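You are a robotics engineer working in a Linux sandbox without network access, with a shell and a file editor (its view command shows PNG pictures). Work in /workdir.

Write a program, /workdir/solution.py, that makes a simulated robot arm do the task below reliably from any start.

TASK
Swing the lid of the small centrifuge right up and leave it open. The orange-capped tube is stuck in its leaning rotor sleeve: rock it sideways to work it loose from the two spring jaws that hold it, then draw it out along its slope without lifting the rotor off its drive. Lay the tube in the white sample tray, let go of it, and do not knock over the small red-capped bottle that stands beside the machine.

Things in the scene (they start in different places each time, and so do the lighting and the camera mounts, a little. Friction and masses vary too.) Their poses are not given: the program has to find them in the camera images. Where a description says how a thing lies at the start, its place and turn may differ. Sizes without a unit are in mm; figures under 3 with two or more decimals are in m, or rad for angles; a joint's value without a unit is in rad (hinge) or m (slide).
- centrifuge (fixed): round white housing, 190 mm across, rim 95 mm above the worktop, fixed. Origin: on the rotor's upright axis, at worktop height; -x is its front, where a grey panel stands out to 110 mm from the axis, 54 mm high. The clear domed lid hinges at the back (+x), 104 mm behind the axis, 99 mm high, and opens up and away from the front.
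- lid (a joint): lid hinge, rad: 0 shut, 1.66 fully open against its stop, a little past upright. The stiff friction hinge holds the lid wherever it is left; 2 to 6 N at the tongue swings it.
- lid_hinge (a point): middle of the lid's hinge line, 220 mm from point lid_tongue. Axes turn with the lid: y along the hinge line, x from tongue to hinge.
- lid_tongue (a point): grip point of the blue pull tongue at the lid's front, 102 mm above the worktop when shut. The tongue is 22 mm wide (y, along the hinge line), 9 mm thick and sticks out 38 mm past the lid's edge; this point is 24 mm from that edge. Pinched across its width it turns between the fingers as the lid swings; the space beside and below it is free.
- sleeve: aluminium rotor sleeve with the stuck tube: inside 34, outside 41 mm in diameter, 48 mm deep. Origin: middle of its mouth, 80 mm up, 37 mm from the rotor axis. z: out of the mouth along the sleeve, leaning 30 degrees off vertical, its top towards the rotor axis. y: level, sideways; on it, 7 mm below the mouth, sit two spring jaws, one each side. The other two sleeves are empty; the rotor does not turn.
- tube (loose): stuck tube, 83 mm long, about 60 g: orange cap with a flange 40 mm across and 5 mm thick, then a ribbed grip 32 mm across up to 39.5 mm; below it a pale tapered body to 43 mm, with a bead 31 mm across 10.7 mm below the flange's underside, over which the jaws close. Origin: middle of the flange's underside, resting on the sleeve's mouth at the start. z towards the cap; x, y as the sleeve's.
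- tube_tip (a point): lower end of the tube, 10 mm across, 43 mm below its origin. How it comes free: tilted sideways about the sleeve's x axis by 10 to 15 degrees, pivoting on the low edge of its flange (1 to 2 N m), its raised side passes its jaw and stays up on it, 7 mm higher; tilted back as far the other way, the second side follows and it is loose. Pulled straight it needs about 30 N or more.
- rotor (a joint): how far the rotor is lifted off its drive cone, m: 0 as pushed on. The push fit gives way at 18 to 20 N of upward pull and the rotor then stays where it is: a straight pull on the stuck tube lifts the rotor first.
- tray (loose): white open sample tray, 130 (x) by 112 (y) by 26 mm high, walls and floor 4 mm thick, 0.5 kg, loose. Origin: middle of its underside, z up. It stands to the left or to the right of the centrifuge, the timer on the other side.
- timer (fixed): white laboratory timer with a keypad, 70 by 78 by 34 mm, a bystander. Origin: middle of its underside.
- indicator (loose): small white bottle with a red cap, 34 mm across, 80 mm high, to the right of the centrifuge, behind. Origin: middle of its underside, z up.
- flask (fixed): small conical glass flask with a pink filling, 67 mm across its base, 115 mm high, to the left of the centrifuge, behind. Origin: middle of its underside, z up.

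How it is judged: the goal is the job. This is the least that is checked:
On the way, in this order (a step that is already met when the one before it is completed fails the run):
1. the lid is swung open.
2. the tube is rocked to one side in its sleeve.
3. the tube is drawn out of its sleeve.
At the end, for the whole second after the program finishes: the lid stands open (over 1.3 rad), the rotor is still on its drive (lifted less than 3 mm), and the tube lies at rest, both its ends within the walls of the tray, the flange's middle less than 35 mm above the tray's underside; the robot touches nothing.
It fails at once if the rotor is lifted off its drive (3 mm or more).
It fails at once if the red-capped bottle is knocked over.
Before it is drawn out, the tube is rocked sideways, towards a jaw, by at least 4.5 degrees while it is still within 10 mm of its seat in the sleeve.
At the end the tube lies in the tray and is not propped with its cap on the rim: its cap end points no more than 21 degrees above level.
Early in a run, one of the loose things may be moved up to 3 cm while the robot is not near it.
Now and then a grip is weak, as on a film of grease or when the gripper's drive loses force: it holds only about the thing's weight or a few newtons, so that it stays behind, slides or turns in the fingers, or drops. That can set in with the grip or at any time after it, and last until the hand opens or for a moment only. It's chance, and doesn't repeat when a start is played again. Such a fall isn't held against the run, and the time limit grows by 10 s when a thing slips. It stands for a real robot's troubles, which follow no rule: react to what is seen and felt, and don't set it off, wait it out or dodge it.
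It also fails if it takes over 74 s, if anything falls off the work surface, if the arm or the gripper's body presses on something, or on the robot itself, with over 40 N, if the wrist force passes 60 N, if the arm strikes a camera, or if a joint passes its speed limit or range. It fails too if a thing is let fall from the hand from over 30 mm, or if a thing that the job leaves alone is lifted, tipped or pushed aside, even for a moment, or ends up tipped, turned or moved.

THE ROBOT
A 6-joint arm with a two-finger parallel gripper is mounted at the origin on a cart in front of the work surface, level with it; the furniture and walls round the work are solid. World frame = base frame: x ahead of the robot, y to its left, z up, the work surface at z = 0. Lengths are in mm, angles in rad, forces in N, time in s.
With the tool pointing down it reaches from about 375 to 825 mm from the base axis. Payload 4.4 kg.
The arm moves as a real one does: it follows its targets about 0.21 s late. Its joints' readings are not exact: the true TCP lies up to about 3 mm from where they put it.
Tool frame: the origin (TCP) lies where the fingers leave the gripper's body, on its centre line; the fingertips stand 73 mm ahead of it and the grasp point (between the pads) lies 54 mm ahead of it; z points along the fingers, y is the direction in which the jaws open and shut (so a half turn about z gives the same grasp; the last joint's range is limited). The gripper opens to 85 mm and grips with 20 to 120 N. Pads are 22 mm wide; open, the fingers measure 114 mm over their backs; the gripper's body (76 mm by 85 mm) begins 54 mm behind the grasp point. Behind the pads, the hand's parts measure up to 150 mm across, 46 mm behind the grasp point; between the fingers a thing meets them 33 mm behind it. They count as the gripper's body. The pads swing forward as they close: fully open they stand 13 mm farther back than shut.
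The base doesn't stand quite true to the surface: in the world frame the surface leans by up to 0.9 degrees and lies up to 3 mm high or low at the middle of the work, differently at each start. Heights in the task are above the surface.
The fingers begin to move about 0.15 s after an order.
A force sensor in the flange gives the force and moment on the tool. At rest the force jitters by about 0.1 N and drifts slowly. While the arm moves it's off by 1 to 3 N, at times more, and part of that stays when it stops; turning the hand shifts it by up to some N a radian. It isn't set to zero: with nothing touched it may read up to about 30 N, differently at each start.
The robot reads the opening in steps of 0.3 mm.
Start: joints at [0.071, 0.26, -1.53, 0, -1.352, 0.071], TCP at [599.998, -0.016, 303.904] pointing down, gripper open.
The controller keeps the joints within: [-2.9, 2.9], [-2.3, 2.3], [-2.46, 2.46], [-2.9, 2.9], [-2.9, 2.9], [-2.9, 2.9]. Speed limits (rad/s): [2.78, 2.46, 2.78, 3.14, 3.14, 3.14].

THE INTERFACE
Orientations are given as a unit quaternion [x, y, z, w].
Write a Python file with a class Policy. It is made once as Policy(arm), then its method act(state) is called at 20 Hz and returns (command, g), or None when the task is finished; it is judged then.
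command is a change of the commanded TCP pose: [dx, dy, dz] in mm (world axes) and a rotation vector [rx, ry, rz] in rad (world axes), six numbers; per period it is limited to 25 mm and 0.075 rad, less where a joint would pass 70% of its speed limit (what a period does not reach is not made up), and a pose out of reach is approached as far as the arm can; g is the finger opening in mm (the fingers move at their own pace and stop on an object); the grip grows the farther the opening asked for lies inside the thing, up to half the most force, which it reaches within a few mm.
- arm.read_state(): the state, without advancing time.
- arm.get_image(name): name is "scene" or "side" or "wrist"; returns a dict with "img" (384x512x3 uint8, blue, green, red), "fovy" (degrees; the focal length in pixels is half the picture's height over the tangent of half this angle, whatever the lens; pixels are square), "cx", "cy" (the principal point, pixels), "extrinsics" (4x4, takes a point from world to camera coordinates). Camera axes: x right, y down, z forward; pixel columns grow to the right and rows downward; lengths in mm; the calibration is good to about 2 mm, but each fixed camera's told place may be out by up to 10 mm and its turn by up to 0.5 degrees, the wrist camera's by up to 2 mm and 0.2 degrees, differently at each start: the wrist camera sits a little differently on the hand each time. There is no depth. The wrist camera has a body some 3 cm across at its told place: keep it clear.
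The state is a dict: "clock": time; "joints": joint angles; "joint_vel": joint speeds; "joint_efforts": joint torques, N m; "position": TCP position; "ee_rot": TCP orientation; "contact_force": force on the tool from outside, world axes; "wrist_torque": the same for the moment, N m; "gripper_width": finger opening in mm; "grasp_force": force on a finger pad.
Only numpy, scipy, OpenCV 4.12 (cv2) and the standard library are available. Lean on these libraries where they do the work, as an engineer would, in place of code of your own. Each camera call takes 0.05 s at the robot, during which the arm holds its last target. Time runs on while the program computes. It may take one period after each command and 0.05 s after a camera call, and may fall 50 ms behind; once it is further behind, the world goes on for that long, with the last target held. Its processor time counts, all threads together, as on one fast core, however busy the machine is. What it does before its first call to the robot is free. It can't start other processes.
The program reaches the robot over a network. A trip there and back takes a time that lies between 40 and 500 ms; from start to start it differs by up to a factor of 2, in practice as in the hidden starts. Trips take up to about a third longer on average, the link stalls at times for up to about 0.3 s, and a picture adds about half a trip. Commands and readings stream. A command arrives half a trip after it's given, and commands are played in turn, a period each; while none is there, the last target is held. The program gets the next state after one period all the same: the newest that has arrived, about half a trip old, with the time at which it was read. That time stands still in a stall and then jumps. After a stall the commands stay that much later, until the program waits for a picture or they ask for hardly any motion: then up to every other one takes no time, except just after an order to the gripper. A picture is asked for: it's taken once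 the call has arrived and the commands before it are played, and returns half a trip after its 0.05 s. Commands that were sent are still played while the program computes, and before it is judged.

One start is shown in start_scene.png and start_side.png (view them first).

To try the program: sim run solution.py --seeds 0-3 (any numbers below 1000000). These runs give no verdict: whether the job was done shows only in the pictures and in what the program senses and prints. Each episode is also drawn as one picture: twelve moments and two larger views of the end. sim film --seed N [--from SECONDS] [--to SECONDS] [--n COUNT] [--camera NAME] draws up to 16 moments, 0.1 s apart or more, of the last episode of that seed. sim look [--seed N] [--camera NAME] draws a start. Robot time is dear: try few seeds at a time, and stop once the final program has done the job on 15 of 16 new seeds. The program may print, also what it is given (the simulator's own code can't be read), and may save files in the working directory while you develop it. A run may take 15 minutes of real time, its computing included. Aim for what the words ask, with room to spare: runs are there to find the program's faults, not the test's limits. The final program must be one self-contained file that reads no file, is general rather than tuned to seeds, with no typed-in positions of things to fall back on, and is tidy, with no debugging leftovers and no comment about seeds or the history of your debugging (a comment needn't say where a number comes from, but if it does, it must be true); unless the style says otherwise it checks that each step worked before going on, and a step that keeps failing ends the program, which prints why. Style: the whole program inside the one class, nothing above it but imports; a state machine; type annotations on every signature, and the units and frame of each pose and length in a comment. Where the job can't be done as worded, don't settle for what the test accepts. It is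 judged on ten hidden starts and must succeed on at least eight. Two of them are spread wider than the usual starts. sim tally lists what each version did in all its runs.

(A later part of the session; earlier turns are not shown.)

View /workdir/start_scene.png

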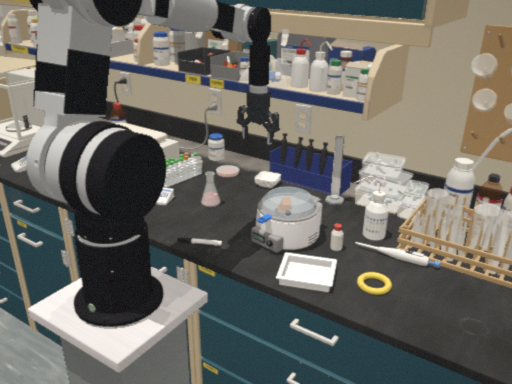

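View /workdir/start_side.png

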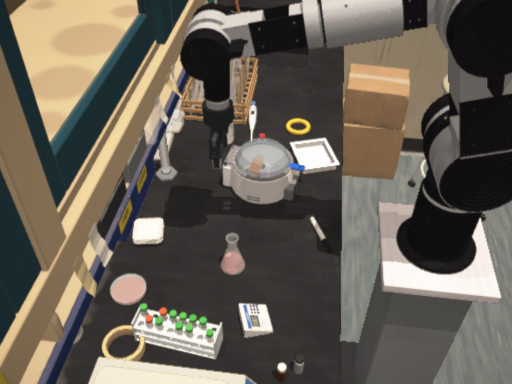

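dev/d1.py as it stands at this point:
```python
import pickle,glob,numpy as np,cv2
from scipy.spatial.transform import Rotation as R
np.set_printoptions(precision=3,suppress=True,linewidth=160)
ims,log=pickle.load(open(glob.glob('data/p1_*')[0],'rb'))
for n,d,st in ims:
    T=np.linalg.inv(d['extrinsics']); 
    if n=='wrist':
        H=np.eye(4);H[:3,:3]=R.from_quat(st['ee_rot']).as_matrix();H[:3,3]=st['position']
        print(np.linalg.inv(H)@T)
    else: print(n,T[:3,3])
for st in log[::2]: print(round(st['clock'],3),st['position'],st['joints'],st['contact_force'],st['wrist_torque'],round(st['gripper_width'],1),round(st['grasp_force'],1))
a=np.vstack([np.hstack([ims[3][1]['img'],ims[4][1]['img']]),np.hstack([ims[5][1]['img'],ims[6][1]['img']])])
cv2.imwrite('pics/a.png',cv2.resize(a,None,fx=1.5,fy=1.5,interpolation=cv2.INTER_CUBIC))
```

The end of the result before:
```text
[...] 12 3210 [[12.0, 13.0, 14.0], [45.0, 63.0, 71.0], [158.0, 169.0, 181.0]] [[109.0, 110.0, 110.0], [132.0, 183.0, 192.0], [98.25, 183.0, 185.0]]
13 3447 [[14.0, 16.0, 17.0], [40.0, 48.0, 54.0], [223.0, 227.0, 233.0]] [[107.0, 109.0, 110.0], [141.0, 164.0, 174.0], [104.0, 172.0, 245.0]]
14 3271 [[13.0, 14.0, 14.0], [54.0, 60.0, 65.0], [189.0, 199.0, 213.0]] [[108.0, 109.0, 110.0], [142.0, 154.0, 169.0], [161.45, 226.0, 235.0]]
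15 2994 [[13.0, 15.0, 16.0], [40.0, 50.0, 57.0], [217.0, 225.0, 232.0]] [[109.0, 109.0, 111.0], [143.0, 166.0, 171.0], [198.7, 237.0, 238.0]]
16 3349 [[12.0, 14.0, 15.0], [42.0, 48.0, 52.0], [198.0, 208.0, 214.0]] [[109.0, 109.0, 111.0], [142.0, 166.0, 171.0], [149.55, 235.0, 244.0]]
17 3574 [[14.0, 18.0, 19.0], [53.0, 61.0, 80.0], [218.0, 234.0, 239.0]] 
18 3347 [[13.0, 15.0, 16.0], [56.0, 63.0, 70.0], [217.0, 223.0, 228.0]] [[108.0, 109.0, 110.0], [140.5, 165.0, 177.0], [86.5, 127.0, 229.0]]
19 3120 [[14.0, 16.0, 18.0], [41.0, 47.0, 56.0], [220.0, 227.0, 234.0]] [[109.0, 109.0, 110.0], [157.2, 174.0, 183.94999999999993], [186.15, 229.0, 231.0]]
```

```bash
cd /workdir; cat > dev/base1.py <<'E'
from typing import Any, Callable, Generator, Optional

import cv2
import numpy as np
from scipy.optimize import least_squares
from scipy.spatial.transform import Rotation


class Policy:
    PERIOD = 0.05
    GRASP_AHEAD = 54.0
    OPEN = 85.0
    DIRS = np.array([np.cos(np.arange(36) * np.pi / 18), np.sin(np.arange(36) * np.pi / 18)])
    RING = np.c_[DIRS.T, np.zeros(36)]
    CAP = np.vstack([RING * 20, RING * 20 + [0, 0, 5], RING * 16 + [0, 0, 39.5]])
    TONGUE = np.array([[x, y, z] for x, y in ((-14, 9), (-14, -9), (-12, 11), (-12, -11), (26, 11), (26, -11)) for z in (-4.5, 4.5)], float)

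    def __init__(self, arm):
        self.arm = arm
        self.state = arm.read_state()
        self.rot = Rotation.from_quat(self.state["ee_rot"])
        self.pos = self.here()
        self.opening = self.OPEN
        self.steps = self.run()

    def act(self, state):
        self.state = state
        return next(self.steps, None)

    def here(self):
        return self.state["position"] + Rotation.from_quat(self.state["ee_rot"]).apply([0, 0, self.GRASP_AHEAD])

    @staticmethod
    def hand(heading, lean):
        return Rotation.from_euler("ZYX", [heading, -lean, np.pi])

    def step(self, pos, rot):
        ahead = [0, 0, self.GRASP_AHEAD]
        shift = pos - rot.apply(ahead) - self.pos + self.rot.apply(ahead)
        turn = (rot * self.rot.inv()).as_rotvec()
        self.pos, self.rot = np.array(pos, float), rot
        return np.r_[shift, turn], self.opening

    def hold(self, seconds):
        for _ in range(round(seconds / self.PERIOD)):
            yield np.zeros(6), self.opening

    def glide(self, pos, rot=None, speed=220.0, spin=0.8):
        p0, r0 = self.pos, self.rot
        turn = np.zeros(3) if rot is None else (rot * r0.inv()).as_rotvec()
        seconds = max(np.linalg.norm(pos - p0) / speed, np.linalg.norm(turn) / spin) + 0.15
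        n = int(np.ceil(seconds / self.PERIOD))
        for t in np.arange(1, n + 1) / n:
            s = t * t * (3 - 2 * t)
            yield self.step(p0 + s * (pos - p0), Rotation.from_rotvec(s * turn) * r0)

    def settle(self, tol=1.0):
        for _ in range(24):
            if np.linalg.norm(self.here() - self.pos) < tol and np.abs(self.state["joint_vel"]).max() < 0.03:
                return
            yield from self.hold(self.PERIOD)

    @staticmethod
    def project(view, points):
        cam = points @ view["extrinsics"][:3, :3].T + view["extrinsics"][:3, 3]
        focal = view["img"].shape[0] / 2 / np.tan(np.radians(view["fovy"]) / 2)
        return cam[..., :2] / cam[..., 2:] * focal + [view["cx"], view["cy"]]

    @staticmethod
    def on_level(view, pixels, height):
        focal = view["img"].shape[0] / 2 / np.tan(np.radians(view["fovy"]) / 2)
        pose = np.linalg.inv(view["extrinsics"])
        flat = (np.atleast_2d(pixels) - [view["cx"], view["cy"]]) / focal
        rays = np.c_[flat, np.ones(len(flat))] @ pose[:3, :3].T
        return pose[:3, 3] + rays * (height - pose[2, 3]) / rays[:, 2:]

    @staticmethod
    def warmth(view):
        blue, _, red = cv2.split(view["img"].astype(np.float32))
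        return (red - blue) / (red + blue + 20)

    def outline(self, view, score, expected, margin):
        h, w = score.shape
        px = self.project(view, expected)
        (u0, v0), (u1, v1) = np.clip([px.min(0) - margin, px.max(0) + margin], 0, [w, h]).astype(int)
        if u1 - u0 < 8 or v1 - v0 < 8: return None
        patch = np.clip(score[v0:v1, u0:u1] * 255, 0, 255).astype(np.uint8)
        _, mask = cv2.threshold(patch, 0, 1, cv2.THRESH_OTSU)
        mask = cv2.morphologyEx(mask, cv2.MORPH_OPEN, np.ones((2, 2), np.uint8)) if 0 else mask
        contours, _ = cv2.findContours(mask, cv2.RETR_EXTERNAL, cv2.CHAIN_APPROX_NONE)
        if not contours: return None
        edge = max(contours, key=cv2.contourArea)[:, 0] + [u0, v0]
        if edge.min() == 0 or edge[:, 0].max() == w - 1 or edge[:, 1].max() == h - 1: return None
        return (edge @ self.DIRS).max(0) + 0.3

    def fit(self, seen, guess, spread):
        def misfit(x):
            return np.concatenate([(self.project(v, model(x)) @ self.DIRS).max(0) - o for v, model, o in seen] + [(x - guess) / spread])
        r = least_squares(misfit, guess, loss="soft_l1", x_scale=spread, max_nfev=25)
        return r.x, float(np.mean(np.abs(r.fun)))

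    @staticmethod
    def tongue_pose(base, yaw, lid):
        turn = Rotation.from_euler("ZY", [yaw, lid])
        hinge = base + Rotation.from_euler("z", yaw).apply([104, 0, 99])
        return hinge + turn.apply([-220, 0, 3]), turn

    def tongue_points(self, x):
        p, r = self.tongue_pose(x[:3], x[3], 0.0)
        return p + r.apply(self.TONGUE)

    @staticmethod
    def sleeve_pose(base, az):
        return base + [37 * np.cos(az), 37 * np.sin(az), 80], Rotation.from_euler("ZY", [az, -np.pi / 6])

    def cap_points(self, x):
        p, r = self.sleeve_pose(x[:3], x[-1])
        return p + r.apply(self.CAP)

    def find_tongue(self, view):
        mask = (self.warmth(view) < -0.3).astype(np.uint8)
        mask = cv2.morphologyEx(mask, cv2.MORPH_CLOSE, np.ones((3, 3), np.uint8))
        best, out = np.inf, None
        for c in cv2.findContours(mask, cv2.RETR_EXTERNAL, cv2.CHAIN_APPROX_NONE)[0]:
            pts = self.on_level(view, c[:, 0], 104)
            centre, size, ang = cv2.minAreaRect(pts[:, :2].astype(np.float32))
            cost = abs(max(size) - 40) + abs(min(size) - 24)
            if 300 < np.hypot(*centre) < 650 and cost < min(best, 25):
                yaw = np.radians((ang + (0 if size[0] > size[1] else 90) + 90) % 180 - 90)
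                best, out = cost, (np.r_[centre, 102], yaw)
        return out

    def snap(self, name):
        return self.arm.get_image(name)

    def locate(self):
        side = self.snap("side"); self.snap("scene")
        t, _ = self.find_tongue(side); print("coarse", t)
        yield from self.glide(t + [80, 0, 170], self.hand(0, 0))
        yield from self.settle(3)
        v1 = self.snap("wrist")
        t, yaw = self.find_tongue(v1); print("wrist", t, yaw)
        base = np.r_[t[:2] + 110 * np.array([np.cos(yaw), np.sin(yaw)]), 0]
        o = self.outline(v1, self.warmth(v1), base + self.RING * 60 + [0, 0, 100], 0)
        mid = self.on_level(v1, [(o[0] - o[18]) / 2, (o[9] - o[27]) / 2], 95)[0] - base
        x = np.r_[base, yaw, np.arctan2(mid[1], mid[0])]
        seen = [(v1, self.cap_points, o), (v1, self.tongue_points, self.outline(v1, -self.warmth(v1), self.tongue_points(x), 15))]
        x, e = self.fit(seen, x, np.array([30, 30, 2, .5, 2])); print("fit1", x, e)
        t, _ = self.tongue_pose(x[:3], x[3], 0)
        yield from self.glide(t + [0, 0, 70], self.hand(x[3], 0))
        yield from self.settle(1.5)
        v2 = self.snap("wrist")
        seen.append((v2, self.tongue_points, self.outline(v2, -self.warmth(v2), self.tongue_points(x), 15)))
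        x, e = self.fit(seen, x, np.array([30, 30, 5, .5, 2])); print("fit2", x, e)
        self.x = x

    def run(self):
        yield from self.locate()
        x = self.x; base, yaw = x[:3], x[3]
        self.opening = 45
        t, r = self.tongue_pose(base, yaw, 0)
        yield from self.glide(t + r.apply([-2, 0, 0]), speed=120)
        yield from self.settle()
        self.mark("pregrip")
        self.opening = 20.5
        yield from self.hold(0.9)
        self.mark("swing")
        n = 100
        for s in np.arange(1, n + 1) / n:
            s = s * s * (3 - 2 * s)
            t, r = self.tongue_pose(base, yaw, 1.62 * s)
            yield self.step(t + r.apply([-2, 0, 0]), self.hand(yaw, 0.4 * s))
        yield from self.hold(0.6)
        self.mark("release")
        self.opening = 60
        yield from self.hold(0.5)
        yield from self.glide(self.pos - self.rot.apply([0, 0, 50]))
        yield from self.settle(2)
        self.snap("wrist"); self.snap("side")
        yield from self.glide(self.pos + Rotation.from_euler("z", yaw).apply([-130, 0, 0]))
        mouth, sl = self.sleeve_pose(base, x[4])
        seen = []
        for head, lean, d in ((x[4] - 0.7, 0.1, 170), (x[4], 0.35, 100)):
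            h = self.hand(head, lean)
            yield from self.glide(mouth + sl.apply([0, 0, 28]) - h.apply([0, 0, d]), h)
            yield from self.settle(1.5)
            v = self.snap("wrist")
            seen.append((v, self.cap_points, self.outline(v, self.warmth(v), self.cap_points(x), 20)))
        y, e = self.fit(seen, x[[0, 1, 2, 4]], np.array([10, 10, 5, .3])); print("tube", y, e, self.sleeve_pose(y[:3], y[3])[0], mouth)
        mouth, sl = self.sleeve_pose(y[:3], y[3])
        h = self.hand(y[3], 0.35)
        self.opening = 55
        yield from self.glide(mouth + sl.apply([0, 0, 70]), h)
        yield from self.glide(mouth + sl.apply([0, 0, 28]), h, speed=80)
        yield from self.settle()
        self.snap("wrist")
        self.mouth, self.sl = mouth, sl
        yield from self.experiment()

    def experiment(self):
        sl, mouth = self.sl, self.mouth
        yield from self.hold(0.4)
        self.mark("tube_pregrip")
        self.opening = 20
        yield from self.hold(1.5)
        self.snap("wrist")
        p0, r0 = self.pos, self.rot
        for ax, d in ((2, -1.0), (1, 1.0), (0, 1.0)):
            self.mark(f"probe{ax}")
            yield from self.glide(p0 + sl.apply(np.eye(3)[ax] * d))
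            yield from self.hold(1.2)
            yield from self.glide(p0)
            yield from self.hold(1.0)
        self.mark("rock")
        piv = mouth + sl.apply([0, -20, 0])
        for a in np.radians(np.arange(0, 14, 0.2)):
            R = Rotation.from_rotvec(sl.apply([a, 0, 0]))
            yield self.step(piv + R.apply(p0 - piv), R * r0)
            if np.linalg.norm(self.state["contact_force"] - self.f0) > 40: break
        yield from self.hold(1.0)
        self.snap("wrist")
        self.opening = 55
        yield from self.hold(1.0)
        self.snap("wrist")

    def mark(self, name):
        if name == "tube_pregrip": self.f0 = self.state["contact_force"]
E
cat > dev/wrap.txt <<'E'


import pickle, time, traceback
np.set_printoptions(precision=2, suppress=True, linewidth=170)
_Base = Policy
class _Arm:
    def __init__(s, arm, ims): s.arm, s.ims = arm, ims
    def read_state(s): return s.arm.read_state()
    def get_image(s, n):
        d = s.arm.get_image(n); s.ims.append((n, d, s.arm.read_state())); return d
class Policy(_Base):
    def __init__(s, arm):
        s._ims, s._log, s._marks = [], [], []
        s._id = int(time.time() * 1000) % 10**9
        super().__init__(_Arm(arm, s._ims))
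    def mark(s, name):
        s._marks.append((name, len(s._log))); super().mark(name)
    def _save(s):
        extra = {k: v for k, v in vars(s).items() if isinstance(v, (np.ndarray, Rotation, float))}
        pickle.dump((s._ims, s._log, s._marks, extra), open(f'data/run_{s._id}.pkl', 'wb'))
    def act(s, st):
        if not s._log: print('log', s._id)
        try: out = super().act(st)
        except Exception:
            print(traceback.format_exc()); out = None
        s._log.append((st, s.pos.copy(), s.rot.as_quat(), s.opening, getattr(s, 'phase', '')))
        if out is None or len(s._log) % 40 == 0: s._save()
        return out
E
cat > dev/show.py <<'E'
import pickle,glob,sys,os,numpy as np,cv2
from scipy.spatial.transform import Rotation as R
np.set_printoptions(precision=1,suppress=True,linewidth=200,floatmode='fixed',sign=' ')
def load(i=None):
    f=f'data/run_{i}.pkl' if i and i!='-' else max(glob.glob('data/run_*'),key=os.path.getmtime)
    return pickle.load(open(f,'rb'))
def sheet(ims,out='pics/a.png',cols=4):
    L=[]
    for n,d,st in ims:
        im=d['img'].copy(); cv2.putText(im,f"{len(L)} {st['clock']:.1f}",(5,20),0,.6,(0,255,255),2); L.append(im)
    while len(L)%cols: L.append(L[0]*0)
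    cv2.imwrite(out,np.vstack([np.hstack(L[i:i+cols]) for i in range(0,len(L),cols)]))
def fmt(v,p=1): return ' '.join(f'{x:{4+p+1}.{p}f}' for x in v)
def table(log,a,b,step,fr=R.identity(),org=np.zeros(3),marks={}):
    f0=np.mean([l[0]['contact_force'] for l in log[a-3:a+1]],0); m0=log[a][0]['wrist_torque']; r0=R.from_quat(log[a][2])
    for i in range(a,min(b,len(log))):
        if i in marks: print('--',marks[i])
        if (i-a)%step: continue
        st,p,q,g,ph=log[i]; r=R.from_quat(st['ee_rot']); h=st['position']+r.apply([0,0,54]); I=fr.inv()
        print(f"{st['clock']:5.2f} cmd",fmt(I.apply(p-org)),f"{np.degrees(I.apply((R.from_quat(q)*r0.inv()).as_rotvec())[0]):5.1f}",'| err',fmt(I.apply(h-p)),'rot',fmt(np.degrees(I.apply((r*r0.inv()).as_rotvec()))),'| F',fmt(I.apply(st['contact_force']-f0)),'M',fmt(I.apply(st['wrist_torque']-m0),2),f"| w {st['gripper_width']:.1f} g {st['grasp_force']:.0f}",ph)
if __name__=='__main__':
    ims,log,marks,ex=load(sys.argv[1] if len(sys.argv)>1 else None); sheet(ims)
    m=dict(marks); mm={v:k for k,v in marks}
    if 'pregrip' in m: table(log,m['pregrip'],m.get('release',9999)+10,5,R.from_euler('z',ex['x'][3]),marks=mm)
    if 'tube_pregrip' in m: table(log,m['tube_pregrip'],9999,3,ex['sl'],ex['mouth'],mm)
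E
cat dev/base1.py dev/wrap.txt > dev/try.py; sim run dev/try.py --seeds 0; python3 dev/show.py
```

View /workdir/pics/a.png

```text
seed 0: ran (37.43 s)
  peaks (forces smoothed over 0.04 s; joint_speed as a share of its limit): {'wrist_N': 34.97, 'joint_speed': 0.45}
  printed:
    log 215893205
    coarse [431.66   4.64 102.  ]
    wrist [431.46  -8.15 102.  ] -0.20246802029576463
    fit1 [537.71 -29.84  -2.02  -0.2    0.88] 0.43305964999423663
    fit2 [540.76 -31.62   2.87  -0.21   0.99] 1.3769126222230441
    tube [539.41 -30.57  -1.84   0.94] 0.4170723759725864 [561.32  -0.75  78.16] [561.21  -0.78  82.87]
seed 0 drawn, picture: /workdir/pics/film_2_0.png
1 run
-- pregrip
 4.53 cmd  417.7   80.3  104.9   0.0 | err   -0.7   -0.2    0.1 rot   -0.0    0.2   -0.1 | F    0.3   -0.1    0.5 M    0.00    0.00    0.00 | w 45.0 g 0 
 4.78 cmd  417.7   80.3  104.9   0.0 | err    0.2    0.1    0.1 rot   -0.0    0.0   -0.0 | F   -0.2   -0.7    0.2 M    0.00    0.01    0.01 | w 45.0 g 0 
 5.03 cmd  417.7   80.3  104.9   0.0 | err    0.3    0.2    0.4 rot    0.0   -0.0   -0.0 | F    2.4    8.6   -2.6 M    1.64   -0.44    0.02 | w 21.3 g 36 
 5.28 cmd  417.7   80.3  104.9   0.0 | err    0.4    0.3    0.5 rot    0.0   -0.1   -0.0 | F    1.1    8.1   -2.6 M    1.58   -0.20    0.03 | w 21.3 g 36 
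-- swing
 5.53 cmd  417.7   80.3  105.8   0.0 | err    0.3    0.2   -0.5 rot    0.0   -0.1   -0.0 | F    1.2    8.0   -2.7 M    1.58   -0.21    0.02 | w 21.3 g 36 
 5.78 cmd  417.9   80.3  111.4   0.0 | err    0.2    0.2   -6.0 rot    0.0   -0.1   -0.1 | F    0.2    8.2   -2.4 M    1.59   -0.02    0.13 | w 21.3 g 36 
 6.03 cmd  418.5   80.3  121.5   0.0 | err   -0.3    0.3  -13.9 rot    0.1   -0.4   -0.3 | F  -16.3    4.6   -3.6 M    0.71    3.26    0.33 | w 21.3 g 36 
 6.28 cmd  420.2   80.3  135.5   0.0 | err   -1.5    0.1  -19.9 rot    0.2   -0.9   -0.5 | F  -14.5   13.1   -4.3 M    2.36    2.97    0.34 | w 21.3 g 37 
 6.53 cmd  423.6   80.3  152.7   0.0 | err   -3.5   -0.2  -25.3 rot    0.3   -1.7   -0.7 | F  -14.0   22.5   -3.7 M    4.12    3.05    0.48 | w 21.3 g 37 
 6.78 cmd  429.2   80.3  172.4   0.0 | err   -6.9   -0.3  -30.5 rot    0.4   -2.8   -0.7 | F    2.4   26.1   -5.5 M    4.72    0.13    0.51 | w 21.3 g 37 
 7.03 cmd  437.5   80.3  193.7   0.0 | err  -11.6   -0.5  -34.5 rot    0.4   -4.0   -0.7 | F   12.3   29.4   -8.2 M    5.37   -1.38    0.61 | w 21.3 g 37 
 7.28 cmd  449.0   80.3  215.5   0.0 | err  -16.6   -0.5  -36.1 rot    0.4   -5.3   -0.7 | F    5.1   29.4   -7.1 M    5.27   -0.09    0.75 | w 21.3 g 37 
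 7.53 cmd  463.6   80.3  237.0   0.0 | err  -22.3   -0.4  -37.2 rot    0.3   -6.6   -0.6 | F   -1.4   26.8   -4.7 M    4.76    1.10    0.83 | w 21.3 g 38 
 7.78 cmd  481.1   80.3  257.2   0.0 | err  -27.4   -0.1  -36.0 rot    0.2   -8.1   -0.4 | F   -7.6   15.6   -1.2 M    2.83    2.10    0.69 | w 21.3 g 39 
 8.03 cmd  501.0   80.3  275.3   0.1 | err  -30.3    0.2  -31.2 rot    0.1  -10.0   -0.4 | F   -0.5    2.8   -6.3 M    0.75    1.08    0.47 | w 21.3 g 39 
 8.27 cmd  522.8   80.3  290.6   0.1 | err  -32.2    0.4  -24.9 rot    0.2  -12.1   -0.4 | F   11.2    4.3  -18.9 M    0.85   -0.48    0.46 | w 21.3 g 37 
 8.53 cmd  545.4   80.3  302.9   0.1 | err  -34.8    0.5  -20.6 rot    0.2  -13.5   -0.4 | F    5.5   10.3  -15.7 M    1.82    0.48    0.71 | w 21.3 g 38 
 8.77 cmd  568.0   80.3  312.0   0.1 | err  -38.6    0.6  -17.5 rot    0.2  -14.7   -0.5 | F   -0.7   13.1   -6.3 M    2.47    1.44    0.88 | w 21.3 g 39 
 9.03 cmd  589.6   80.3  318.2   0.1 | err  -35.7    0.9  -11.5 rot    0.2  -16.5   -0.5 | F   -4.7   13.7    2.1 M    2.72    1.75    0.99 | w 21.3 g 40 
 9.28 cmd  609.2   80.3  321.8   0.1 | err  -33.7    1.2   -7.3 rot    0.2  -18.0   -0.5 | F   -6.0   16.1    5.8 M    2.99    1.73    1.11 | w 21.3 g 41 
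 9.53 cmd  626.0   80.3  323.5   0.1 | err  -29.1    1.5   -3.7 rot    0.3  -19.4   -0.5 | F   -5.3   17.3    7.0 M    3.20    1.56    1.23 | w 21.3 g 41 
 9.78 cmd  639.3   80.3  323.9   0.1 | err  -25.8    1.7   -1.5 rot    0.3  -20.5   -0.5 | F   -5.5   18.0    8.4 M    3.36    1.46    1.35 | w 21.3 g 42 
10.03 cmd  648.6   80.3  323.7   0.1 | err  -21.2    1.9   -0.1 rot    0.3  -21.4   -0.5 | F   -5.5   20.5    7.1 M    3.55    1.36    1.47 | w 21.3 g 42 
10.28 cmd  653.2   80.3  323.5   0.1 | err  -13.6    2.1    0.5 rot    0.3  -22.2   -0.5 | F   -4.2   19.4    9.9 M    3.61    1.09    1.52 | w 21.3 g 42 
10.53 cmd  653.6   80.3  323.5   0.1 | err   -6.3    2.2    0.4 rot    0.3  -22.7   -0.5 | F   -3.9   20.9   10.2 M    3.72    1.06    1.60 | w 21.3 g 42 
10.78 cmd  653.6   80.3  323.5   0.1 | err   -3.5    2.3    0.2 rot    0.3  -22.9   -0.5 | F   -4.0   20.7    9.8 M    3.71    1.07    1.61 | w 21.3 g 42 
-- release
11.03 cmd  653.6   80.3  323.5   0.1 | err   -3.3    2.3    0.3 rot    0.3  -22.9   -0.4 | F   -4.0   21.0    8.1 M    3.71    1.19    1.60 | w 21.3 g 42 
11.28 cmd  653.6   80.3  323.5   0.1 | err   -3.3    2.2    0.2 rot    0.3  -22.9   -0.5 | F   -3.9   21.0    7.7 M    3.71    1.21    1.62 | w 21.3 g 42 
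-- tube_pregrip
20.52 cmd   -0.0    0.0   28.0   0.0 | err    0.8   -0.4    0.7 rot   -0.0   -0.1    0.0 | F   -0.1   -0.0    0.1 M    0.00    0.00    0.00 | w 54.9 g 0 
20.67 cmd   -0.0    0.0   28.0   0.0 | err    0.8   -0.4    0.7 rot   -0.0   -0.1    0.0 | F    0.1   -0.0   -0.1 M   -0.00   -0.01    0.01 | w 54.9 g 0 
20.82 cmd   -0.0    0.0   28.0   0.0 | err    0.8   -0.4    0.7 rot   -0.0   -0.1    0.0 | F    0.1   -0.2   -0.2 M   -0.00   -0.01    0.00 | w 49.1 g 0 
20.97 cmd   -0.0    0.0   28.0   0.0 | err    0.9   -0.5    0.8 rot   -0.0   -0.1    0.0 | F    4.9    6.7   20.7 M    1.15   -0.27   -0.19 | w 30.6 g 58 
21.10 cmd   -0.0    0.0   28.0   0.0 | err    0.9   -0.5    0.9 rot   -0.0   -0.1    0.0 | F    0.2    6.5    9.8 M    1.18    0.28   -0.20 | w 30.6 g 58 
21.26 cmd   -0.0    0.0   28.0   0.0 | err    0.9   -0.5    0.9 rot   -0.0   -0.1    0.0 | F   -0.0    6.2    9.6 M    1.18    0.28   -0.21 | w 30.6 g 58 
21.42 cmd   -0.0    0.0   28.0   0.0 | err    1.0   -0.6    0.9 rot   -0.0   -0.1    0.0 | F    0.1    6.5    9.6 M    1.18    0.28   -0.20 | w 30.6 g 58 
21.56 cmd   -0.0    0.0   28.0   0.0 | err    0.9   -0.5    0.9 rot   -0.0   -0.1    0.0 | F    0.2    6.3    9.7 M    1.19    0.28   -0.21 | w 30.6 g 58 
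21.72 cmd   -0.0    0.0   28.0   0.0 | err    1.0   -0.6    0.9 rot   -0.1   -0.1    0.0 | F    0.4    6.0    9.5 M    1.19    0.28   -0.19 | w 30.6 g 58 
21.85 cmd   -0.0    0.0   28.0   0.0 | err    1.0   -0.5    0.8 rot   -0.0   -0.1    0.0 | F    0.2    6.2    9.6 M    1.19    0.26   -0.20 | w 30.6 g 58 
-- probe2
22.01 cmd   -0.0    0.0   27.8   0.0 | err    0.9   -0.5    1.0 rot   -0.0   -0.1    0.0 | F    0.2    6.3    9.6 M    1.18    0.27   -0.20 | w 30.6 g 58 
22.55 cmd   -0.0    0.0   27.0   0.0 | err    1.0   -0.6    1.9 rot   -0.1   -0.1    0.0 | F   -0.1    6.4    9.3 M    1.18    0.28   -0.20 | w 30.6 g 58 
22.70 cmd   -0.0    0.0   27.0   0.0 | err    1.0   -0.5    1.9 rot   -0.0   -0.1    0.0 | F    0.1    6.5    9.4 M    1.18    0.28   -0.20 | w 30.6 g 58 
22.84 cmd   -0.0    0.0   27.0   0.0 | err    0.9   -0.5    1.9 rot   -0.0   -0.1    0.0 | F    0.2    6.2    9.5 M    1.19    0.28   -0.20 | w 30.6 g 58 
22.99 cmd   -0.0    0.0   27.0   0.0 | err    0.9   -0.5    1.9 rot   -0.0   -0.1    0.0 | F    0.3    6.4    9.4 M    1.18    0.27   -0.20 | w 30.6 g 58 
23.14 cmd   -0.0    0.0   27.0   0.0 | err    0.9   -0.5    1.9 rot   -0.0   -0.1    0.0 | F    0.2    6.5    9.3 M    1.19    0.27   -0.20 | w 30.6 g 58 
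23.30 cmd   -0.0    0.0   27.0   0.0 | err    1.0   -0.6    1.9 rot   -0.1   -0.1    0.0 | F    0.3    6.4    9.5 M    1.19    0.28   -0.20 | w 30.6 g 58 
23.45 cmd   -0.0    0.0   27.0   0.0 | err    1.0   -0.5    1.9 rot   -0.0   -0.1    0.0 | F    0.1    6.4    9.6 M    1.18    0.28   -0.20 | w 30.6 g 58 
23.58 cmd   -0.0    0.0   27.0   0.0 | err    0.9   -0.5    1.9 rot   -0.0   -0.1    0.0 | F    0.2    6.3    9.2 M    1.19    0.28   -0.20 | w 30.6 g 58 
23.75 cmd   -0.0    0.0   27.0   0.0 | err    0.9   -0.5    1.9 rot   -0.0   -0.1    0.0 | F   -0.0    6.8    9.5 M    1.19    0.27   -0.20 | w 30.6 g 58 
23.88 cmd   -0.0    0.0   27.8   0.0 | err    1.0   -0.5    1.0 rot   -0.0   -0.1    0.0 | F    0.1    6.4    9.3 M    1.19    0.28   -0.20 | w 30.6 g 58 
24.05 cmd   -0.0    0.0   28.0   0.0 | err    1.0   -0.5    0.9 rot   -0.0   -0.1    0.0 | F    0.2    6.3    9.4 M    1.19    0.27   -0.20 | w 30.6 g 58 
24.06 cmd   -0.0    0.0   28.0   0.0 | err    0.9   -0.5    0.8 rot   -0.0   -0.1    0.0 | F    0.0    6.3    9.5 M    1.19    0.28   -0.20 | w 30.6 g 58 
24.34 cmd   -0.0    0.0   28.0   0.0 | err    0.9   -0.5    0.9 rot   -0.0   -0.1    0.0 | F   -0.2    6.2    9.7 M    1.18    0.28   -0.20 | w 30.6 g 58 
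24.50 cmd   -0.0    0.0   28.0   0.0 | err    1.0   -0.5    0.9 rot   -0.0   -0.1    0.0 | F   -0.1    6.2    9.6 M    1.18    0.27   -0.21 | w 30.6 g 58 
24.65 cmd   -0.0    0.0   28.0   0.0 | err    1.0   -0.5    0.9 rot   -0.0   -0.1    0.0 | F    0.1    6.5    9.8 M    1.19    0.28   -0.20 | w 30.6 g 58 
24.80 cmd   -0.0    0.0   28.0   0.0 | err    1.0   -0.5    0.9 rot   -0.0   -0.1    0.0 | F    0.6    6.5    9.3 M    1.20    0.28   -0.20 | w 30.6 g 58 
24.94 cmd   -0.0    0.0   28.0   0.0 | err    0.9   -0.5    0.9 rot   -0.0   -0.1    0.0 | F    0.1    6.2    9.3 M    1.18    0.28   -0.20 | w 30.6 g 58 
-- probe1
25.09 cmd   -0.0    0.8   28.0   0.0 | err    1.0   -1.4    0.9 rot   -0.0   -0.1    0.0 | F    0.1    6.5    9.3 M    1.18    0.28   -0.20 | w 30.6 g 58 
25.25 cmd   -0.0    1.0   28.0   0.0 | err    1.0   -1.5    0.9 rot   -0.0   -0.1    0.0 | F   -0.0    6.2    9.5 M    1.18    0.28   -0.20 | w 30.6 g 58 
25.40 cmd   -0.0    1.0   28.0   0.0 | err    1.0   -1.6    1.0 rot   -0.1   -0.1    0.0 | F   -0.4    4.8    2.0 M    1.07    0.07   -0.17 | w 30.6 g 59 
25.55 cmd   -0.0    1.0   28.0   0.0 | err    1.7   -1.4    1.1 rot   -0.1   -0.1    0.1 | F   -2.7    3.1   -3.2 M    0.78    0.34   -0.11 | w 30.6 g 60 
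25.70 cmd   -0.0    1.0   28.0   0.0 | err    1.9   -1.4    1.1 rot   -0.1   -0.1    0.1 | F   -2.8    3.4   -3.5 M    0.83    0.42   -0.12 | w 30.6 g 60 
25.85 cmd   -0.0    1.0   28.0   0.0 | err    1.9   -1.4    1.1 rot   -0.1   -0.1    0.1 | F   -2.8    3.4   -3.7 M    0.84    0.43   -0.10 | w 30.6 g 60 
25.99 cmd   -0.0    1.0   28.0   0.0 | err    1.9   -1.4    1.1 rot   -0.1   -0.1    0.1 | F   -3.0    3.3   -3.9 M    0.83    0.43   -0.11 | w 30.6 g 60 
26.14 cmd   -0.0    1.0   28.0   0.0 | err    1.9   -1.6    1.1 rot   -0.1   -0.1    0.1 | F   -3.3    5.7   -5.4 M    1.41    0.45   -0.17 | w 30.6 g 60 
26.30 cmd   -0.0    1.0   28.0   0.0 | err    1.7   -1.5    0.9 rot   -0.1   -0.1    0.1 | F   -0.7    4.2    4.2 M    0.86    0.19   -0.11 | w 30.6 g 61 
26.44 cmd   -0.0    0.5   28.0   0.0 | err    1.7   -1.0    0.9 rot   -0.1   -0.1    0.1 | F   -0.6    4.2    4.5 M    0.85    0.19   -0.12 | w 30.6 g 61 
26.60 cmd   -0.0    0.0   28.0   0.0 | err    1.7   -0.5    0.9 rot   -0.1   -0.1    0.1 | F   -1.0    4.2    4.6 M    0.85    0.19   -0.10 | w 30.6 g 61 
26.75 cmd   -0.0    0.0   28.0   0.0 | err    1.6   -0.5    0.9 rot   -0.1   -0.1    0.1 | F   -0.7    4.2    4.5 M    0.85    0.20   -0.11 | w 30.6 g 61 
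26.90 cmd   -0.0    0.0   28.0   0.0 | err    1.7   -0.5    1.0 rot   -0.1   -0.1    0.1 | F   -1.0    4.2    4.8 M    0.86    0.19   -0.11 | w 30.6 g 61 
26.92 cmd   -0.0    0.0   28.0   0.0 | err    1.7   -0.5    1.0 rot   -0.1   -0.1    0.1 | F   -0.8    4.2    4.5 M    0.86    0.19   -0.11 | w 30.6 g 61 
27.20 cmd   -0.0    0.0   28.0   0.0 | err    1.7   -0.5    0.9 rot   -0.1   -0.1    0.1 | F   -1.0    4.2    4.7 M    0.85    0.19   -0.11 | w 30.6 g 61 
27.35 cmd   -0.0    0.0   28.0   0.0 | err    1.7   -0.5    0.9 rot   -0.1   -0.1    0.1 | F   -1.0    3.9    4.5 M    0.84    0.19   -0.10 | w 30.6 g 61 
27.50 cmd   -0.0    0.0   28.0   0.0 | err    1.7   -0.5    0.9 rot   -0.1   -0.1    0.1 | F   -0.7    4.2    4.3 M    0.85    0.20   -0.11 | w 30.6 g 61 
-- probe0
27.64 cmd    0.5   -0.0   28.0   0.0 | err    1.2   -0.5    0.9 rot   -0.1   -0.1    0.1 | F   -0.9    4.2    4.4 M    0.85    0.19   -0.12 | w 30.6 g 61 
27.80 cmd    1.0    0.0   28.0   0.0 | err    0.6   -0.5    0.9 rot   -0.1   -0.1    0.1 | F   -0.7    4.2    4.6 M    0.85    0.19   -0.11 | w 30.6 g 61 
27.93 cmd    1.0    0.0   28.0   0.0 | err    0.6   -0.5    0.9 rot   -0.1   -0.1    0.1 | F   -0.8    4.4    4.9 M    0.85    0.20   -0.11 | w 30.6 g 61 
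28.09 cmd    1.0    0.0   28.0   0.0 | err    0.7   -0.5    0.9 rot   -0.1   -0.1    0.0 | F   -0.4    4.4    4.2 M    0.89    0.13   -0.10 | w 30.6 g 61 
28.25 cmd    1.0    0.0   28.0   0.0 | err    0.7   -0.5    0.9 rot   -0.1   -0.1   -0.0 | F   -0.5    4.2    4.1 M    0.89    0.11   -0.09 | w 30.6 g 61 
28.40 cmd    1.0    0.0   28.0   0.0 | err    0.7   -0.5    0.9 rot   -0.1   -0.1   -0.0 | F   -0.4    4.4    4.2 M    0.90    0.12   -0.09 | w 30.6 g 61 
28.42 cmd    1.0    0.0   28.0   0.0 | err    0.7   -0.5    0.9 rot   -0.1   -0.1   -0.0 | F   -0.2    4.7    4.4 M    0.89    0.12   -0.09 | w 30.6 g 61 
28.70 cmd    1.0    0.0   28.0   0.0 | err    0.7   -0.5    0.9 rot   -0.1   -0.1   -0.0 | F   -0.5    4.2    4.2 M    0.88    0.13   -0.09 | w 30.6 g 61 
28.84 cmd    1.0    0.0   28.0   0.0 | err    0.7   -0.5    1.0 rot   -0.1   -0.1   -0.0 | F   -0.1    4.4    4.0 M    0.88    0.12   -0.09 | w 30.6 g 61 
28.98 cmd    0.8    0.0   28.0   0.0 | err    0.8   -0.6    1.0 rot   -0.1   -0.1   -0.0 | F   -0.3    4.3    4.1 M    0.89    0.13   -0.09 | w 30.6 g 61 
29.15 cmd   -0.0    0.0   28.0   0.0 | err    1.7   -0.5    0.9 rot   -0.1   -0.1   -0.0 | F   -0.4    4.2    4.1 M    0.89    0.12   -0.09 | w 30.6 g 61 
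29.30 cmd   -0.0    0.0   28.0   0.0 | err    1.7   -0.5    0.9 rot   -0.1   -0.1   -0.0 | F   -0.3    4.2    3.8 M    0.88    0.12   -0.09 | w 30.6 g 61 
29.45 cmd   -0.0    0.0   28.0   0.0 | err    1.7   -0.5    0.9 rot   -0.1   -0.1   -0.0 | F   -0.4    4.6    4.1 M    0.89    0.12   -0.09 | w 30.6 g 61 
29.59 cmd   -0.0    0.0   28.0   0.0 | err    1.7   -0.6    1.0 rot   -0.1   -0.1   -0.0 | F   -0.4    4.5    4.3 M    0.89    0.13   -0.10 | w 30.6 g 61 
29.75 cmd   -0.0    0.0   28.0   0.0 | err    1.7   -0.5    0.9 rot   -0.1   -0.1   -0.0 | F   -0.1    4.2    4.0 M    0.88    0.11   -0.09 | w 30.6 g 61 
29.90 cmd   -0.0    0.0   28.0   0.0 | err    1.7   -0.5    0.9 rot   -0.1   -0.1   -0.0 | F   -0.4    4.5    4.1 M    0.88    0.13   -0.10 | w 30.6 g 61 
30.05 cmd   -0.0    0.0   28.0   0.0 | err    1.7   -0.5    0.9 rot   -0.1   -0.1   -0.0 | F   -0.1    4.5    3.9 M    0.89    0.12   -0.09 | w 30.6 g 61 
-- rock
30.15 cmd   -0.0    0.0   28.0   0.0 | err    1.7   -0.5    0.9 rot   -0.1   -0.1   -0.0 | F   -0.6    4.3    4.4 M    0.88    0.12   -0.09 | w 30.6 g 61 
30.35 cmd   -0.0   -0.3   28.2   0.6 | err    1.7   -0.3    0.7 rot   -0.1   -0.1   -0.0 | F   -0.4    4.3    3.9 M    0.88    0.12   -0.09 | w 30.6 g 61 
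30.49 cmd    0.0   -0.6   28.4   1.2 | err    1.7    0.1    0.5 rot   -0.1   -0.1   -0.0 | F   -0.1    4.4    4.4 M    0.88    0.13   -0.10 | w 30.6 g 61 
30.64 cmd   -0.0   -0.9   28.6   1.8 | err    1.7    0.4    0.3 rot   -0.1   -0.1    0.0 | F   -2.6    3.6    5.2 M    0.68    0.56   -0.09 | w 30.6 g 61 
30.79 cmd    0.0   -1.2   28.8   2.4 | err    2.4    1.2    0.2 rot    0.1   -0.2    0.2 | F   -6.1   -4.7    0.8 M   -1.11    1.28    0.13 | w 30.6 g 61 
30.95 cmd   -0.0   -1.5   29.0   3.0 | err    2.7    1.2    0.1 rot    0.7   -0.2    0.3 | F   -7.4   -4.5    0.1 M   -1.22    1.49    0.17 | w 30.6 g 61 
31.10 cmd   -0.0   -1.8   29.2   3.6 | err    2.6    1.0    0.0 rot    1.3   -0.1    0.3 | F   -6.6   -2.5    5.1 M   -0.92    1.53    0.12 | w 30.6 g 61 
31.25 cmd   -0.0   -2.1   29.4   4.2 | err    2.5    0.9   -0.0 rot    1.9   -0.1    0.3 | F   -7.3   -4.6    1.0 M   -1.31    1.58    0.19 | w 30.6 g 61 
31.39 cmd   -0.0   -2.4   29.6   4.8 | err    2.5    0.9   -0.0 rot    2.4   -0.1    0.3 | F   -7.7   -4.6    1.0 M   -1.49    1.64    0.23 | w 30.6 g 61 
31.55 cmd   -0.0   -2.7   29.8   5.4 | err    2.4    0.8   -0.1 rot    3.0   -0.1    0.3 | F   -7.9   -4.7    1.5 M   -1.51    1.70    0.25 | w 30.6 g 61 
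31.70 cmd   -0.0   -3.0   29.9   6.0 | err    2.4    0.8   -0.0 rot    3.6   -0.1    0.3 | F   -7.8   -4.9    0.9 M   -1.57    1.71    0.27 | w 30.6 g 61 
31.82 cmd   -0.0   -3.4   30.1   6.6 | err    2.4    0.8   -0.1 rot    4.1   -0.1    0.3 | F   -7.7   -4.9    1.2 M   -1.58    1.70    0.28 | w 30.6 g 61 
31.82 cmd   -0.0   -3.7   30.3   7.2 | err    2.4    1.2   -0.3 rot    4.1   -0.1    0.3 | F   -7.7   -4.9    1.2 M   -1.58    1.70    0.28 | w 30.6 g 61 
32.15 cmd   -0.0   -4.0   30.5   7.8 | err    2.3    0.7   -0.2 rot    5.4   -0.1    0.2 | F   -7.0   -3.1    6.2 M   -1.28    1.64    0.27 | w 30.6 g 62 
32.29 cmd   -0.0   -4.3   30.6   8.4 | err    2.4    0.8   -0.1 rot    5.8   -0.1    0.2 | F   -8.5   -5.1   -0.8 M   -1.75    1.74    0.35 | w 30.6 g 61 
32.45 cmd   -0.0   -4.6   30.8   9.0 | err    2.4    0.9   -0.1 rot    6.4   -0.1    0.3 | F   -8.8   -5.4   -1.9 M   -1.88    1.72    0.38 | w 30.6 g 61 
32.59 cmd   -0.0   -4.9   30.9   9.6 | err    2.4    0.9   -0.2 rot    6.9   -0.1    0.2 | F   -8.7   -5.1    1.3 M   -1.75    1.69    0.39 | w 30.6 g 61 
32.75 cmd    0.0   -5.3   31.1  10.2 | err    2.4    0.9   -0.2 rot    7.6   -0.1    0.2 | F   -7.6   -4.9    2.0 M   -1.73    1.68    0.39 | w 30.6 g 61 
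32.89 cmd    0.0   -5.6   31.3  10.8 | err    2.4    0.9   -0.2 rot    8.1   -0.1    0.2 | F   -8.0   -4.6    3.5 M   -1.62    1.69    0.41 | w 30.6 g 61 
33.05 cmd   -0.0   -5.9   31.4  11.4 | err    2.3    0.7    0.2 rot    8.8   -0.0    0.3 | F   -9.3   -4.8    8.4 M   -0.67    2.15    0.49 | w 30.6 g 62 
33.19 cmd   -0.0   -6.3   31.5  12.0 | err    2.3    0.8    0.1 rot    9.3   -0.0    0.3 | F   -7.8   -6.1    8.7 M   -0.87    1.88    0.50 | w 30.6 g 62 
33.34 cmd   -0.0   -6.6   31.7  12.6 | err    2.3    0.7    0.2 rot    9.9   -0.0    0.3 | F   -8.4   -5.9    8.8 M   -0.83    1.94    0.52 | w 30.6 g 62 
33.49 cmd   -0.0   -6.9   31.8  13.2 | err    2.2    0.8    0.2 rot   10.5   -0.0    0.3 | F   -8.7   -5.0    9.0 M   -0.78    1.97    0.55 | w 30.6 g 62 
33.65 cmd    0.0   -7.3   32.0  13.8 | err    2.2    0.8    0.2 rot   11.2    0.0    0.3 | F   -8.6   -5.4    9.1 M   -0.79    1.96    0.57 | w 30.6 g 62 
33.79 cmd    0.0   -7.3   32.0  13.8 | err    2.2    0.5    0.3 rot   11.7    0.0    0.3 | F   -8.7   -5.4    9.8 M   -0.78    1.95    0.58 | w 30.6 g 62 
33.94 cmd    0.0   -7.3   32.0  13.8 | err    2.2    0.2    0.4 rot   12.3    0.0    0.3 | F   -8.9   -5.2   10.0 M   -0.76    1.93    0.60 | w 30.6 g 62 
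34.09 cmd    0.0   -7.3   32.0  13.8 | err    2.2   -0.2    0.4 rot   12.9    0.0    0.3 | F   -7.9   -3.9   13.2 M   -0.37    1.90    0.55 | w 30.6 g 62 
34.24 cmd    0.0   -7.3   32.0  13.8 | err    2.2   -0.4    0.4 rot   13.2    0.0    0.2 | F   -6.9   -3.0   17.3 M   -0.09    1.80    0.48 | w 30.6 g 63 
34.39 cmd    0.0   -7.3   32.0  13.8 | err    2.2   -0.4    0.5 rot   13.2    0.0    0.3 | F   -7.9   -4.5   13.2 M   -0.56    1.85    0.55 | w 30.6 g 62 
34.55 cmd    0.0   -7.3   32.0  13.8 | err    2.2   -0.4    0.5 rot   13.2    0.0    0.3 | F   -7.7   -5.5   12.9 M   -0.69    1.80    0.57 | w 30.6 g 62 
34.70 cmd    0.0   -7.3   32.0  13.8 | err    2.2   -0.4    0.5 rot   13.2    0.0    0.3 | F   -7.4   -5.6   12.7 M   -0.72    1.78    0.57 | w 30.6 g 62 
35.04 cmd    0.0   -7.3   32.0  13.8 | err    2.2   -0.4    0.5 rot   13.2    0.0    0.3 | F   -7.2   -5.5   12.8 M   -0.74    1.78    0.58 | w 30.6 g 62 
35.20 cmd    0.0   -7.3   32.0  13.8 | err    2.8   -0.1    0.2 rot   13.2   -0.1    0.2 | F   -0.3    0.1    1.5 M   -0.23   -0.01    0.10 | w 37.7 g 0 
35.35 cmd    0.0   -7.3   32.0  13.8 | err    3.1    1.0    0.5 rot   13.5   -0.1    0.2 | F   -0.0   -0.4    1.8 M   -0.24   -0.01    0.10 | w 54.9 g 0 
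35.50 cmd    0.0   -7.3   32.0  13.8 | err    1.8   -0.2    0.3 rot   13.6   -0.1    0.1 | F   -0.3   -0.6    1.8 M   -0.24   -0.01    0.10 | w 54.9 g 0 
35.65 cmd    0.0   -7.3   32.0  13.8 | err    0.4   -0.1   -0.2 rot   13.8   -0.1   -0.0 | F   -0.3   -0.6    1.1 M   -0.25   -0.01    0.10 | w 54.9 g 0 
35.78 cmd    0.0   -7.3   32.0  13.8 | err    0.2    0.1   -0.1 rot   13.8   -0.1   -0.1 | F   -0.3   -0.6    1.6 M   -0.24   -0.02    0.10 | w 54.9 g 0
```

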